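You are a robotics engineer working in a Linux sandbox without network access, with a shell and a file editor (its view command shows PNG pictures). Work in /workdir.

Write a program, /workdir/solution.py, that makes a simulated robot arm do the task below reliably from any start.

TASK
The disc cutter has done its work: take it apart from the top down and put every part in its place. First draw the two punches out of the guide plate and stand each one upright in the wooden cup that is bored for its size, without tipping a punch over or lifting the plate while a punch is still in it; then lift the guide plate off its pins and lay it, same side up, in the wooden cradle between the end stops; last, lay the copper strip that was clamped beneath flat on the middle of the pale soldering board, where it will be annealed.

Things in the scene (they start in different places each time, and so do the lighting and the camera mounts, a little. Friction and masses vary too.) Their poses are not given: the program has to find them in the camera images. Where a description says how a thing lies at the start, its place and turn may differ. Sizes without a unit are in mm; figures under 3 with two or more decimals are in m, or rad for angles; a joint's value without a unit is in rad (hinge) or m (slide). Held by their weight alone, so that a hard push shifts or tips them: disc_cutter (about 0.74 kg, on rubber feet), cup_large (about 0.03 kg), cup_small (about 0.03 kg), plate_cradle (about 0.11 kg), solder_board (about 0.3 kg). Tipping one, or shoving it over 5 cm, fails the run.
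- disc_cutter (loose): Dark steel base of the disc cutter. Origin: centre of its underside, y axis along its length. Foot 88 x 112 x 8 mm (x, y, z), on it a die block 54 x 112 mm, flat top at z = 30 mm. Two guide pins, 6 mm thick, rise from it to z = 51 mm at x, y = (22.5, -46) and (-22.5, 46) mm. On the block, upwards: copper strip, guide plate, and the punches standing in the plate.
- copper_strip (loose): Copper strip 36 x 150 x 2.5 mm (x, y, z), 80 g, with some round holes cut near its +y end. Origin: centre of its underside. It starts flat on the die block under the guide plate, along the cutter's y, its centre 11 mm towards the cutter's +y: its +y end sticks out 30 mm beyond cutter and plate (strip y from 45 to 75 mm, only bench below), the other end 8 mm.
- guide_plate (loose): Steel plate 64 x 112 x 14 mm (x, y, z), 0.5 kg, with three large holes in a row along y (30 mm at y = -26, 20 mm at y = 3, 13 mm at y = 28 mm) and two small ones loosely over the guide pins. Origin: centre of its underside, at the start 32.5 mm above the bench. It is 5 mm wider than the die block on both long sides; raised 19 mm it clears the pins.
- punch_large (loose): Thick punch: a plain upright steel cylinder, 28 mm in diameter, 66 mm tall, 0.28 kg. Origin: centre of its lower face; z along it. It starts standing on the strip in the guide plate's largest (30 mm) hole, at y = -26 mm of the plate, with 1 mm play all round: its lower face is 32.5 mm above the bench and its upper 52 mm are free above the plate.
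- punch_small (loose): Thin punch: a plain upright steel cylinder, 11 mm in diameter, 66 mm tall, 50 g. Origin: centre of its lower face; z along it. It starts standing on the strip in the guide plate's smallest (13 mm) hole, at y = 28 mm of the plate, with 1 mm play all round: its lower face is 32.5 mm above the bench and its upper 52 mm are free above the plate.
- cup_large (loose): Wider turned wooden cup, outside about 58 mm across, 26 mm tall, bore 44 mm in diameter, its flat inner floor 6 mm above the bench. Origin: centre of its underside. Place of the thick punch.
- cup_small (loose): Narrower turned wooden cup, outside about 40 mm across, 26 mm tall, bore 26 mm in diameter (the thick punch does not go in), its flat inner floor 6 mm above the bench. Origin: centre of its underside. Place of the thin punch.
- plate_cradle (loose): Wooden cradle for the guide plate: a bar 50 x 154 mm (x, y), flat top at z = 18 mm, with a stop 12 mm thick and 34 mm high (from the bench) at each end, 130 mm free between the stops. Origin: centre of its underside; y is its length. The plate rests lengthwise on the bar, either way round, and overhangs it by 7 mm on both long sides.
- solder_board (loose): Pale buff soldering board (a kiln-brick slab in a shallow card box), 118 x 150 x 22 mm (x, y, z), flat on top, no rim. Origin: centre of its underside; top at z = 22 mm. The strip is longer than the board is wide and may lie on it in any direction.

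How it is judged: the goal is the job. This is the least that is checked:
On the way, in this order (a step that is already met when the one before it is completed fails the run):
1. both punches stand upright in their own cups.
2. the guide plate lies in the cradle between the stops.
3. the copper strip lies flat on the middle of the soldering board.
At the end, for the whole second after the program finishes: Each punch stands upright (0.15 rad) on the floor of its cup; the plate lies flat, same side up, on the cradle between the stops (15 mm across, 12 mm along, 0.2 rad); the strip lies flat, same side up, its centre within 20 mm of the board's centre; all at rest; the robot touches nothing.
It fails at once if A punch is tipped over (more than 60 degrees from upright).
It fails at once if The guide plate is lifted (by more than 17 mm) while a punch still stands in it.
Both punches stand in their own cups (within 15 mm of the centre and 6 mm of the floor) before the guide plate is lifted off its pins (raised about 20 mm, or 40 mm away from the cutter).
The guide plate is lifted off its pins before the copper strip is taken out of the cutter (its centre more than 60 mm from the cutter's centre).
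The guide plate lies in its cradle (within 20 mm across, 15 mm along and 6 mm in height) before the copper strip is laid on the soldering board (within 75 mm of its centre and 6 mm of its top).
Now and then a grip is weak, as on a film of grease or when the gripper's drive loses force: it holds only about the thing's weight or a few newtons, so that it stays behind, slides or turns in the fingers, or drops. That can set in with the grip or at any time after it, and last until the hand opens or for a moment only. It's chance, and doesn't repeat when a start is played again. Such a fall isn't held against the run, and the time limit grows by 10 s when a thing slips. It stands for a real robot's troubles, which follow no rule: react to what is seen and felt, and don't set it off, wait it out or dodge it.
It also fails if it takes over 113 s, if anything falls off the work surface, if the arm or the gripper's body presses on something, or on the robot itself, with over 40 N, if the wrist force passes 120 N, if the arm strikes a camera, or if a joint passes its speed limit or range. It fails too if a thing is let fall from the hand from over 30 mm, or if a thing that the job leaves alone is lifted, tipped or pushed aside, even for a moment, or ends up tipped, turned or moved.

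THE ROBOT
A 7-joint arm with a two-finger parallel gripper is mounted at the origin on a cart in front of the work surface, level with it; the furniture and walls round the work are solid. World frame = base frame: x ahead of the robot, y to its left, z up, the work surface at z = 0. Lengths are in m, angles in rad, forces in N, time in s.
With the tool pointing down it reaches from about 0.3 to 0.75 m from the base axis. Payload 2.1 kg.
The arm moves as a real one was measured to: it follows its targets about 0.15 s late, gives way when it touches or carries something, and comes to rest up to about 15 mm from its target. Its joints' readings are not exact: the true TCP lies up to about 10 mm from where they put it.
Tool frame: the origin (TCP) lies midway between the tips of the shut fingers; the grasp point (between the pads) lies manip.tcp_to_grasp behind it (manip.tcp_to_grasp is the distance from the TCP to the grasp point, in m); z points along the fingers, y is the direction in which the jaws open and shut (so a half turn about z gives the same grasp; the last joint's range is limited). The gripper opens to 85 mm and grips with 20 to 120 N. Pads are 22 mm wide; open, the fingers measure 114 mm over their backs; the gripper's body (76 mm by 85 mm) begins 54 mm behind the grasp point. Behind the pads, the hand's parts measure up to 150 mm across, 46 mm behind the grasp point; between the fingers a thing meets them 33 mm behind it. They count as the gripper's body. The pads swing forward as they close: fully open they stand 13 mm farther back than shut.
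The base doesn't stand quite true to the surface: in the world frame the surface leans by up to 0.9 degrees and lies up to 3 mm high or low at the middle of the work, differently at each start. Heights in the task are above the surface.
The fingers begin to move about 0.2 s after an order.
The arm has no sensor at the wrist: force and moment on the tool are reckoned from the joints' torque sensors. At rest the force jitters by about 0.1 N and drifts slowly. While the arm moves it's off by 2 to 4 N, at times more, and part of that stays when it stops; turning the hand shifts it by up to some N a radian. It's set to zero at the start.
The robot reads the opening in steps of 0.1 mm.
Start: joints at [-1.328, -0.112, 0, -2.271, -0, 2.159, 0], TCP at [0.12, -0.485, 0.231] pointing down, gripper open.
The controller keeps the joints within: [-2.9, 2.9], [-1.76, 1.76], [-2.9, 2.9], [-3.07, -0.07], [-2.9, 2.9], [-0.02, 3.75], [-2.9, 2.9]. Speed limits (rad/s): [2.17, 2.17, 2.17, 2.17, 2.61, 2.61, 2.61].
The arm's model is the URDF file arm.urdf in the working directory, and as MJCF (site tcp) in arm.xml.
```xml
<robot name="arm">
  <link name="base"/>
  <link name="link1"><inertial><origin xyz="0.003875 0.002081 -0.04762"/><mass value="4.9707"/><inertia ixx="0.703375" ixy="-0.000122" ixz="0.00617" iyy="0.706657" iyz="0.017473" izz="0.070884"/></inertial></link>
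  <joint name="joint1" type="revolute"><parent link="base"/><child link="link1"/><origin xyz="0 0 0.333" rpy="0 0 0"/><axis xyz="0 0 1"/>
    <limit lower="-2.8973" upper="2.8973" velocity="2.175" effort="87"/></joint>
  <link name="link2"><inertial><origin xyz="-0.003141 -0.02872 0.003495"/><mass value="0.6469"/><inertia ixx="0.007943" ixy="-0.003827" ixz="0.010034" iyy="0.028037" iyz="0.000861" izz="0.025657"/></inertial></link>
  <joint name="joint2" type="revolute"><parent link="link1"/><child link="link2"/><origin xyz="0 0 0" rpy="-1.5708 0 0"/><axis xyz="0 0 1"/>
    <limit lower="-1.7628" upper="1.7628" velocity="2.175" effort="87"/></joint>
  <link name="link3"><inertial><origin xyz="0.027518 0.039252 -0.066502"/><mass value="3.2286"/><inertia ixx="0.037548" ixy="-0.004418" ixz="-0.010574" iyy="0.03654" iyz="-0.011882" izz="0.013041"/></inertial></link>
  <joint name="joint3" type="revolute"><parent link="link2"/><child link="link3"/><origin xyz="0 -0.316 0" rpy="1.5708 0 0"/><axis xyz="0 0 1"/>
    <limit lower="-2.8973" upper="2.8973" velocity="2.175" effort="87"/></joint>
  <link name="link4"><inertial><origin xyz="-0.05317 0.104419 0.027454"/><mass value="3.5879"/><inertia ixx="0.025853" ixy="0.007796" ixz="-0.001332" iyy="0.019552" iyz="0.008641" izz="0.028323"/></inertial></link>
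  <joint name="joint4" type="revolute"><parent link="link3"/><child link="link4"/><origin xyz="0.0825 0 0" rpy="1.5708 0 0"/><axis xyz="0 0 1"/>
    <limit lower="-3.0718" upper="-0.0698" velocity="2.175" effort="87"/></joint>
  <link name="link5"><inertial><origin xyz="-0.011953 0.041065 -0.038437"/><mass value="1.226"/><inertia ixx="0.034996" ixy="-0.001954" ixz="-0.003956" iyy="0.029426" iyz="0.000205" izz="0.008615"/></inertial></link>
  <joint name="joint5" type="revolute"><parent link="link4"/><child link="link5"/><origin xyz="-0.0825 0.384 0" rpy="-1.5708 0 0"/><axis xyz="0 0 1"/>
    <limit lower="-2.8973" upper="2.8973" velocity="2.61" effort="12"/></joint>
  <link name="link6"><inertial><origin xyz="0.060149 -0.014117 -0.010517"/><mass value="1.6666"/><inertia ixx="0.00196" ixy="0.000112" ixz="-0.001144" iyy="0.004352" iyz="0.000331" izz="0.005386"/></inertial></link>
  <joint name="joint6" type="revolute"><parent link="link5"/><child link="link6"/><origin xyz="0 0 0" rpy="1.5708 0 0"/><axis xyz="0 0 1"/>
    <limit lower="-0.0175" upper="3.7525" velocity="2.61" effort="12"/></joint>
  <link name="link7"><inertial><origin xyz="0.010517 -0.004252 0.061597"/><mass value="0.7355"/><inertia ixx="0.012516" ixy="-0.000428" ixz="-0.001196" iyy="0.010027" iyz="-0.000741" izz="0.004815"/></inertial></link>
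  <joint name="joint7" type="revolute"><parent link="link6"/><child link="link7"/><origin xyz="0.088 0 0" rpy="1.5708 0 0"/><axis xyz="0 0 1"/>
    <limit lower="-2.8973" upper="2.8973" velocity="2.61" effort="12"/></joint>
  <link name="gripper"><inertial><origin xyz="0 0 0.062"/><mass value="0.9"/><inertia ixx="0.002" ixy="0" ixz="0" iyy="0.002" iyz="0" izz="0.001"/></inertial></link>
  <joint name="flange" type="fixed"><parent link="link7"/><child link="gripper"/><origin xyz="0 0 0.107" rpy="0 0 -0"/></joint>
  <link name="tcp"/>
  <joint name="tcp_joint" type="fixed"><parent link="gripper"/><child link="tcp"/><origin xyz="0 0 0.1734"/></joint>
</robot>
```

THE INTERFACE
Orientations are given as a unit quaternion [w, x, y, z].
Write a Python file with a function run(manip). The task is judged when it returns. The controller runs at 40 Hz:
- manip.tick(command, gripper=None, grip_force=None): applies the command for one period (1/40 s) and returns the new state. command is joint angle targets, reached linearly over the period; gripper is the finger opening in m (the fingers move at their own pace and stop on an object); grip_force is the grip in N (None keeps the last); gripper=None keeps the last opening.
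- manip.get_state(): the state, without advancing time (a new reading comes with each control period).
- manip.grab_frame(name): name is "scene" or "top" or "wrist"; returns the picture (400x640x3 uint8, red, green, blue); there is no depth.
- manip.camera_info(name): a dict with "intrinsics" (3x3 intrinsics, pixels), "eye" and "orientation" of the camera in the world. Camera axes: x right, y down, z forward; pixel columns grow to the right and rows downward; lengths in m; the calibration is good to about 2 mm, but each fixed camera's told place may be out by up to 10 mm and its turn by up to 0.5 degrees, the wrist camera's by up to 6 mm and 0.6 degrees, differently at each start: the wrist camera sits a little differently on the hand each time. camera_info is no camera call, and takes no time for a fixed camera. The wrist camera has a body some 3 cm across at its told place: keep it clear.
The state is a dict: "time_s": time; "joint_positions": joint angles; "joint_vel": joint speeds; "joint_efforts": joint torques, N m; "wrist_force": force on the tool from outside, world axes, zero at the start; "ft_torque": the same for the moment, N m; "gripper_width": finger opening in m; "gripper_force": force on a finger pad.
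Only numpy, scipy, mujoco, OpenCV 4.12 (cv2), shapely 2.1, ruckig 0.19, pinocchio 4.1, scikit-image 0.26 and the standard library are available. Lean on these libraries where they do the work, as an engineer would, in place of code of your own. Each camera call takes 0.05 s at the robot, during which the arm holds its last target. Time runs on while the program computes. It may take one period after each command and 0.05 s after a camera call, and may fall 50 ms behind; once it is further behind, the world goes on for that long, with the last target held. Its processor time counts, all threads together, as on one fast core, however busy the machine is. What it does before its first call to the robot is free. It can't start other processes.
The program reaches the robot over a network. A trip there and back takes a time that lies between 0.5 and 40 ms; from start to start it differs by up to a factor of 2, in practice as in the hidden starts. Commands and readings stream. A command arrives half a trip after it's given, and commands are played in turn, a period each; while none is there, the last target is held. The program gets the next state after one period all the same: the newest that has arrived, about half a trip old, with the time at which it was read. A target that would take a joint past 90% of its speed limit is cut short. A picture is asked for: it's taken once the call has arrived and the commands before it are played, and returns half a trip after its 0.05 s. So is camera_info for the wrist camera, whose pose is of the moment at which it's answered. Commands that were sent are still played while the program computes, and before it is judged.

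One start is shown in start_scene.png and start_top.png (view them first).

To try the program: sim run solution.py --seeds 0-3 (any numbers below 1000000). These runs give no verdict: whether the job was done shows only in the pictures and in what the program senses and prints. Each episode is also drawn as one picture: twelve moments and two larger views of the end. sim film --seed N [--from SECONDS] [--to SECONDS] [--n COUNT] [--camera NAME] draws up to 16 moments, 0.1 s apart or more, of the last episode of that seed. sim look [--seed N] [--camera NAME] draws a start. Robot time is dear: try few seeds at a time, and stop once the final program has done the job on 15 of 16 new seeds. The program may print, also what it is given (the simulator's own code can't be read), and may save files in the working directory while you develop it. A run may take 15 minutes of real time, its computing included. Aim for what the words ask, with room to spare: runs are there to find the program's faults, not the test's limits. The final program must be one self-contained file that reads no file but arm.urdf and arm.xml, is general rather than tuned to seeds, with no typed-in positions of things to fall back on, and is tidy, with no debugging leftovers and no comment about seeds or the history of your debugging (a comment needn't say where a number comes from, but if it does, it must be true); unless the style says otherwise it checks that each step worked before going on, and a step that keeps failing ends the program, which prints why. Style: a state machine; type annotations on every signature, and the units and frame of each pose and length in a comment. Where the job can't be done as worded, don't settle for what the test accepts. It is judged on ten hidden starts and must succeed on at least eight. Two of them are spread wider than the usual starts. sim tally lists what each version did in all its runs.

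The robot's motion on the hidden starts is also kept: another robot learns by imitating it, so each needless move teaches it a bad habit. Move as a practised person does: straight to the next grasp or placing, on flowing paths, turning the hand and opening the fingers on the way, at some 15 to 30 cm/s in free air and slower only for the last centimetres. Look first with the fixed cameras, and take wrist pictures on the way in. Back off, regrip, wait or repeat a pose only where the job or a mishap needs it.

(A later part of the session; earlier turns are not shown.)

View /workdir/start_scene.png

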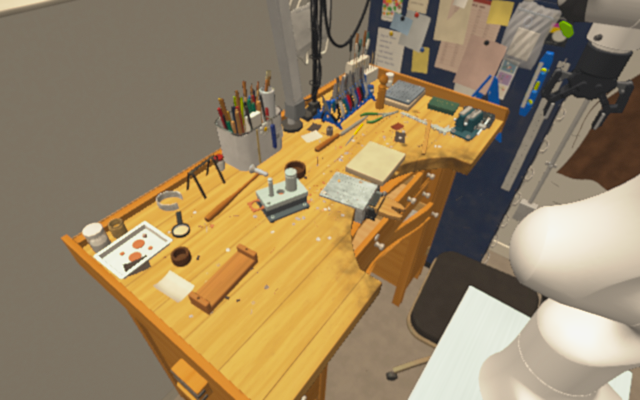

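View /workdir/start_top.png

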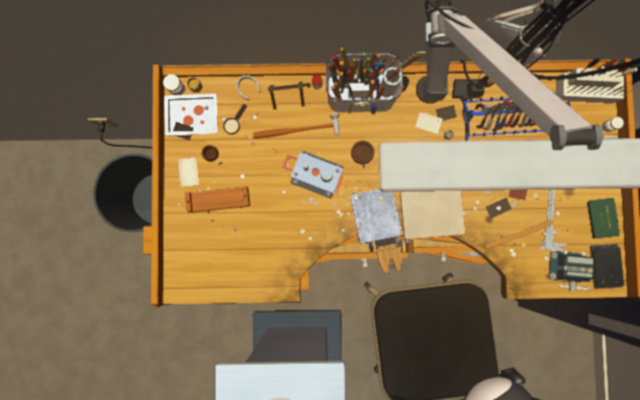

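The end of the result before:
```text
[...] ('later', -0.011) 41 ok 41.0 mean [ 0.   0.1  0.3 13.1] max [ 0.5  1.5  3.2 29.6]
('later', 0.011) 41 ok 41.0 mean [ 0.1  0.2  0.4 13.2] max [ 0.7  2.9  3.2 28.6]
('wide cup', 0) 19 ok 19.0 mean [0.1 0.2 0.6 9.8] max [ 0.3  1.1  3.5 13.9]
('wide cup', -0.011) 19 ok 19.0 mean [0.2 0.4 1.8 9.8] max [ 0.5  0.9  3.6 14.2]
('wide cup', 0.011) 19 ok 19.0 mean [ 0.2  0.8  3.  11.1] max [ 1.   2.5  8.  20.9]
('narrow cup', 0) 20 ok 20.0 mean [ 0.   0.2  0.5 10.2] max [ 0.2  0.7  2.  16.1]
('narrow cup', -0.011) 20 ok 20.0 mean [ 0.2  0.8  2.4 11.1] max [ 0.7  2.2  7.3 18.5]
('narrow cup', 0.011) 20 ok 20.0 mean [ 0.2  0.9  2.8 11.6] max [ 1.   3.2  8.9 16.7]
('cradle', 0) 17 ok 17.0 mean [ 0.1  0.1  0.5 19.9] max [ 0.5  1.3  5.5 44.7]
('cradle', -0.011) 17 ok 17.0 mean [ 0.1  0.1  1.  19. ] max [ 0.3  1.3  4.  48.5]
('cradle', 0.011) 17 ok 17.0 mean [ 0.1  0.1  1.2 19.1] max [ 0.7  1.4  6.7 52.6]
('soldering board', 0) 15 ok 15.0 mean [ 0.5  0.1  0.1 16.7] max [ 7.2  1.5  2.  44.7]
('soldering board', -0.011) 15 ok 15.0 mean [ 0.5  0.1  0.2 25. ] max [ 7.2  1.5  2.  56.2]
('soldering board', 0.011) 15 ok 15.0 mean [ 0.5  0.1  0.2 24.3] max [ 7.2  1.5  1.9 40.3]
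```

```bash
cd /workdir && awk 'length>120' solution.py; md5sum solution.py; sim run dev/rec.py --seeds 205 2>&1; sim run solution.py --seeds 210-214 2>&1 | grep -v drawn
```

```text
4455e3cb63d72776d37287030ad181ad  solution.py
seed 205: ran (29.09 s, 0.66 s of it while the program computed)
  peaks (forces smoothed over 0.04 s; joint_speed as a share of its limit): {'wrist_N': 11.13, 'joint_speed': 0.43}
  printed:
      6.4 s  thick punch:   . sight_held [-0.3  0.   7.7] swing 0
      6.4 s  thick punch:   . sight wide cup True [-1.4 -4.3 -1.1] 97.0
      7.5 s  thick punch:   . lower_until_touch -4.6
      8.3 s  thick punch:   . sight thick punch True [0.1 1.1 4.4] 100.0
      8.3 s  thick punch:   . is_put_away True [ 0.1  1.6 -0.2] tilt 0
      8.3 s  thick punch: in its place
     12.5 s  thin punch:   . sight_held [-0.5  0.   6.6] swing 0
     12.5 s  thin punch:   . sight narrow cup True [ 4.4 -2.5 -2.7] 95.0
     13.6 s  thin punch:   . lower_until_touch -2.0
     14.4 s  thin punch:   . sight thin punch True [0.7 3.5 1.8] 92.0
     14.4 s  thin punch:   . is_put_away True [ 0.2  3.7 -0.1] tilt 0
     14.4 s  thin punch: in its place
     19.2 s  guide plate:   . sight_held [-1.   0.   2.9] swing 0
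     19.2 s  guide plate:   . sight cradle True [-4.9  0.2  0.7] 95.0
     20.2 s  guide plate:   . lower_until_touch -2.0
     21.0 s  guide plate:   . sight guide plate True [ 0.1 -0.9 -0.3] 90.0
     21.0 s  guide plate:   . is_put_away True [-0.2 -0.4 -2.2] tilt 0
     21.0 s  guide plate: in its place
     23.0 s  copper strip:   . sight copper strip True [ 0.1 -0.6  0.3] 100.0
     23.9 s  copper strip:   . lower_until_touch 0.3
     25.8 s  copper strip:   . sight_held [-2.1  0.   1. ] swing 0
     25.8 s  copper strip:   . sight soldering board True [ 4.1  2.4 -4.2] 98.0
     26.7 s  copper strip:   . lower_until_touch 2.2
     27.4 s  copper strip:   . sight copper strip True [ 0.3 -0.3 -0.2] 100.0
     27.4 s  copper strip:   . is_put_away True [ 0.5 -0.7  2.1] tilt 0
     27.4 s  copper strip: in its place
    done: all four parts are in their places
    data/run_27931325.pkl
seed 205 drawn, picture: /workdir/pics/film_90_205.png
1 run
seed 210: ran (30.75 s, 0.57 s of it while the program computed)
  peaks (forces smoothed over 0.04 s; joint_speed as a share of its limit): {'wrist_N': 8.46, 'joint_speed': 0.45}
  printed:
      8.5 s  thick punch: in its place
     14.2 s  thin punch: in its place
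     16.8 s  guide plate: stayed behind
     22.6 s  guide plate: in its place
     29.0 s  copper strip: in its place
    done: all four parts are in their places
seed 211: ran (30.05 s, 0.38 s of it while the program computed)
  peaks (forces smoothed over 0.04 s; joint_speed as a share of its limit): {'wrist_N': 11.32, 'joint_speed': 0.39}
  printed:
      8.0 s  thick punch: in its place
     14.5 s  thin punch: in its place
     21.9 s  guide plate: in its place
     28.3 s  copper strip: in its place
    done: all four parts are in their places
seed 212: ran (28.62 s, 0.58 s of it while the program computed)
  peaks (forces smoothed over 0.04 s; joint_speed as a share of its limit): {'wrist_N': 9.29, 'joint_speed': 0.33}
  printed:
      8.1 s  thick punch: in its place
     13.8 s  thin punch: in its place
     20.3 s  guide plate: in its place
     26.9 s  copper strip: in its place
    done: all four parts are in their places
seed 213: ran (29.72 s, 0.59 s of it while the program computed)
  peaks (forces smoothed over 0.04 s; joint_speed as a share of its limit): {'wrist_N': 11.08, 'joint_speed': 0.35}
  printed:
      8.4 s  thick punch: in its place
     14.5 s  thin punch: in its place
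     21.2 s  guide plate: in its place
     28.0 s  copper strip: in its place
    done: all four parts are in their places
seed 214: ran (31.02 s, 0.52 s of it while the program computed)
  peaks (forces smoothed over 0.04 s; joint_speed as a share of its limit): {'wrist_N': 13.93, 'joint_speed': 0.52}
  printed:
      8.0 s  thick punch: in its place
     14.6 s  thin punch: in its place
     20.7 s  guide plate: in its place
     23.4 s  copper strip: stayed behind
     29.3 s  copper strip: in its place
    done: all four parts are in their places
5 run
```

```bash
cd /workdir && sim run solution.py --seeds 215-220 2>&1 | grep -v drawn
```

```text
seed 215: ran (26.47 s, 0.53 s of it while the program computed)
  peaks (forces smoothed over 0.04 s; joint_speed as a share of its limit): {'wrist_N': 33.7, 'joint_speed': 0.38}
  printed:
      7.8 s  thick punch: in its place
     13.7 s  thin punch: in its place
     19.0 s  guide plate: cannot see the cradle
     19.6 s  guide plate: cannot see the cradle
     21.3 s  guide plate: met the cradle 52 mm too high
     22.1 s  guide plate: met the cradle 48 mm too high
     22.9 s  guide plate: met the cradle 49 mm too high
     24.0 s  guide plate: met the cradle 59 mm too high
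     25.1 s  guide plate: met the cradle 64 mm too high
    giving up: guide plate: met the cradle 64 mm too high (mishap number 7 with this part)
seed 216: ran (28.53 s, 0.29 s of it while the program computed)
  peaks (forces smoothed over 0.04 s; joint_speed as a share of its limit): {'wrist_N': 10.44, 'joint_speed': 0.37}
  printed:
      8.4 s  thick punch: in its place
     14.8 s  thin punch: in its place
     20.3 s  guide plate: in its place
     26.8 s  copper strip: in its place
    done: all four parts are in their places
seed 217: ran (29.53 s, 0.79 s of it while the program computed)
  peaks (forces smoothed over 0.04 s; joint_speed as a share of its limit): {'wrist_N': 10.2, 'joint_speed': 0.32}
  printed:
      5.3 s  thick punch: the grip is weak
     10.2 s  thick punch: in its place
     15.5 s  thin punch: in its place
     21.4 s  guide plate: in its place
     27.8 s  copper strip: in its place
    done: all four parts are in their places
seed 218: ran (29.77 s, 0.56 s of it while the program computed)
  peaks (forces smoothed over 0.04 s; joint_speed as a share of its limit): {'wrist_N': 9.89, 'joint_speed': 0.39}
  printed:
      8.7 s  thick punch: in its place
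     14.7 s  thin punch: in its place
     21.3 s  guide plate: in its place
     28.0 s  copper strip: in its place
    done: all four parts are in their places
seed 219: ran (28.44 s, 0.78 s of it while the program computed)
  peaks (forces smoothed over 0.04 s; joint_speed as a share of its limit): {'wrist_N': 13.16, 'joint_speed': 0.5}
  printed:
      8.4 s  thick punch: in its place
     14.3 s  thin punch: in its place
     20.5 s  guide plate: in its place
     26.7 s  copper strip: in its place
    done: all four parts are in their places
seed 220: ran (29.11 s, 0.83 s of it while the program computed)
  peaks (forces smoothed over 0.04 s; joint_speed as a share of its limit): {'wrist_N': 12.19, 'joint_speed': 0.43}
  printed:
      8.5 s  thick punch: in its place
     14.9 s  thin punch: in its place
     21.0 s  guide plate: in its place
     27.4 s  copper strip: in its place
    done: all four parts are in their places
6 run
```

View /workdir/pics/film_97_215.png

```bash
cd /workdir && ls -t pics | head -8; sim film --seed 215 --from 15.5 --to 24 --n 16 --camera wrist
```

```text
The path /workdir/pics/film_97_215.png does not exist. Please provide a valid path.
```

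```text
film_101_220.png
film_101_219.png
film_101_218.png
film_101_217.png
film_101_216.png
film_101_215.png
film_95_214.png
film_95_213.png
picture: /workdir/pics/part_3_215.png
```

View /workdir/pics/film_101_215.png

View /workdir/pics/part_3_215.png

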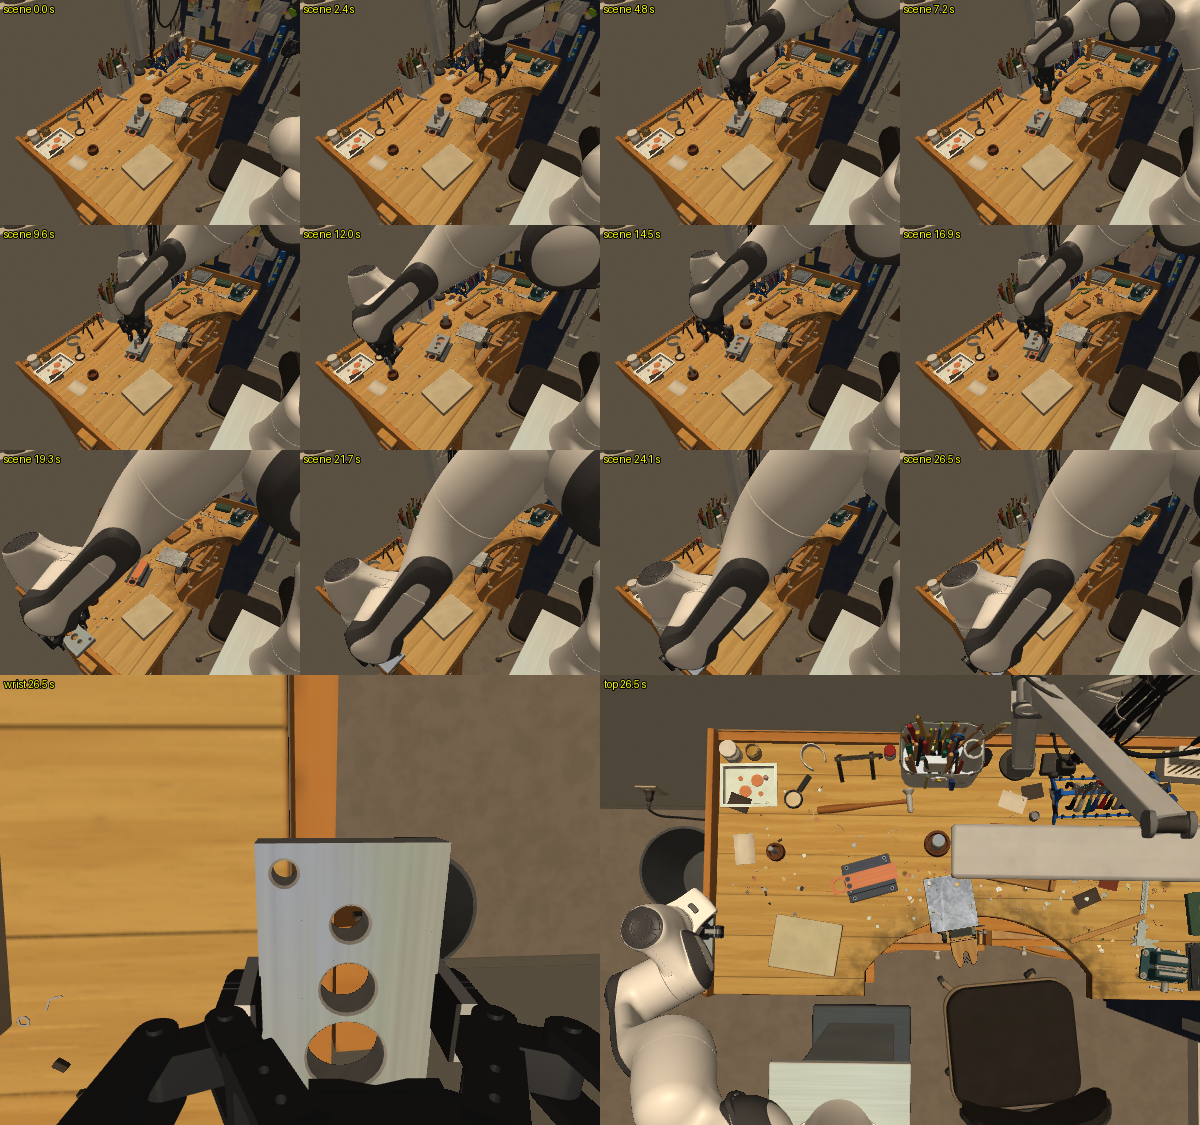

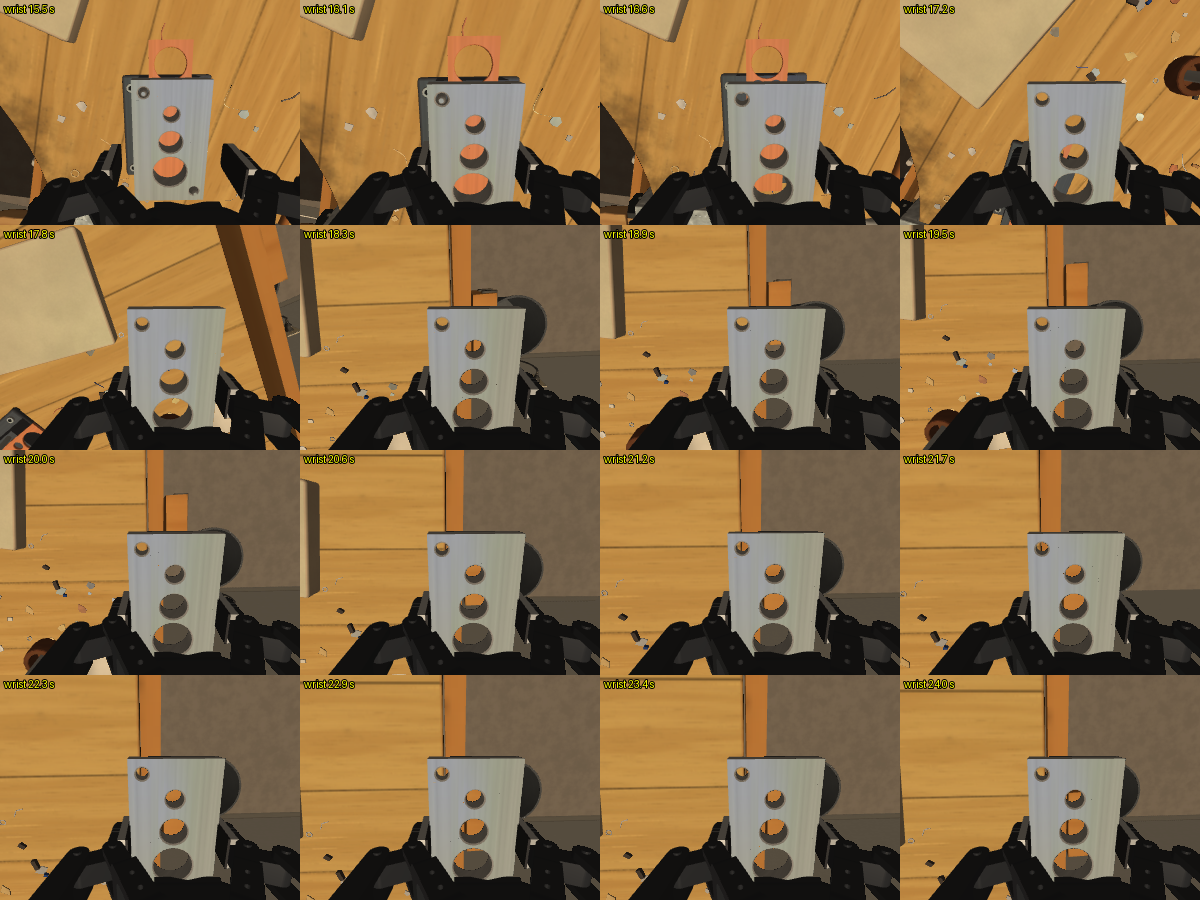

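```bash
cd /workdir && ls dev data | grep -v "^run_" | head -90 | tr '\n' ' '; cat dev/t1.py; cat dev/cap*.py
```

```text
data: cap_1799224808468254.pkl cap_1799224809540395.pkl cap_1799224825449246.pkl cap_1799224825608254.pkl cap_1799224825778812.pkl cap_1799224825975382.pkl cap_1799224830135223.pkl cap_1799224830571005.pkl cap_1799224831151099.pkl cap_1799224831356502.pkl cap_1799224835540309.pkl cap_1799224835700557.pkl cap_1799224836215168.pkl cap_1799224836704218.pkl cap_1799224840403250.pkl cap_1799224840697163.pkl cap_1799224840895294.pkl cap_1799224842250607.pkl cap_1799224845215079.pkl cap_1799224845282612.pkl cap_1799224845661573.pkl cap_1799224847192106.pkl cap_1799224849522060.pkl cap_1799224849608907.pkl cap_1799227274082333.pkl cap_1799227274654325.pkl cap_1799227274776450.pkl cap_1799227274966681.pkl cap_1799227279481039.pkl cap_1799227280559987.pkl cap_1799227281105044.pkl cap_1799227281449826.pkl cap_1799227284599679.pkl cap_1799227287142611.pkl cap_1799227287329995.pkl cap_1799227287896677.pkl cap_1799227291548300.pkl cap_1799227292840582.pkl cap_1799227293088863.pkl cap_1799227294227178.pkl cap_1799227298208553.pkl cap_1799227298366676.pkl cap_1799227298444124.pkl cap_1799227300442897.pkl cap_1799227303455783.pkl cap_1799227304223355.pkl cap_1799227304552046.pkl cap_1799227306363220.pkl ex1.pkl  dev: a1.py build.sh cap.py common.py ex1.py f.py fake.py hook.sh id.py id2.py mont.py o.py rec.py rech.py refit.py show.py t1.py t2.py t3.py t4.py t5.py t6.py t7.py tail.py v16.py w.py x.py from common import *
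import time
exec(open('src/a_head.py').read()+open('src/b_vision.py').read())
def mk(d,c):
    i=d[c+'_info'];T=np.eye(4);T[:3,:3]=RM(i['orientation']);T[:3,3]=i['eye'];return View(d[c],i['intrinsics'],T)
import sys
D=caps()[int(sys.argv[1]):int(sys.argv[2])];ims=[]
for k,d in enumerate(D):
    t=time.time();vs=[mk(d,'top'),mk(d,'scene')];vs[0].hide_lamp();taken=[];o=ortho(d['scene'],d['scene_info'],0.01,res=.002,x=(.28,.78),y=(-.65,.35));s=''
    for sh in (CUTTER,BOARD,CRADLE,WIDE_CUP,NARROW_CUP):
        m=locate(vs,sh,taken);m2=locate(vs,sh,taken+[m.pose]);taken.append(m.pose);sh is CUTTER and vs[1].hide([apply(m.pose,p) for p in CUTTER.pieces[2:]]);s+=' | %.2f/%.2f %.2f %.2f %4.0f'%(m.score,m2.score,*m.pose[:2,3],np.degrees(wrapped(yaw_of(m.pose),sh.period or 1)))
        for p in sh.pieces:
            P=apply(m.pose,p);cv2.polylines(o,[cv2.convexHull(np.c_[(.35-P[:,1])/.002,(.78-P[:,0])/.002].astype(np.int32))],True,(0,0,255),1)
    print(k,s,round((time.time()-t)/2,2));ims.append(o)
cv2.imwrite('pics/o.png',np.vstack([np.hstack(ims[i:i+4]) for i in range(0,len(ims),4)])[...,::-1])
import pickle, time, numpy as np, os
def run(manip):
    d={'state':manip.get_state()}
    for n in ['scene','top','wrist']:
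        d[n]=manip.grab_frame(n); d[n+'_info']=manip.camera_info(n)
    k=len([f for f in os.listdir('data') if f.startswith('cap')])
    pickle.dump(d,open('data/cap_%d.pkl'%(time.time_ns()//1000),'wb'))
    print(manip.tcp_to_grasp,[a for a in dir(manip) if a[0]!='_'], os.getcwd())
    print({k:v for k,v in d.items() if k not in('scene','top','wrist')})
```

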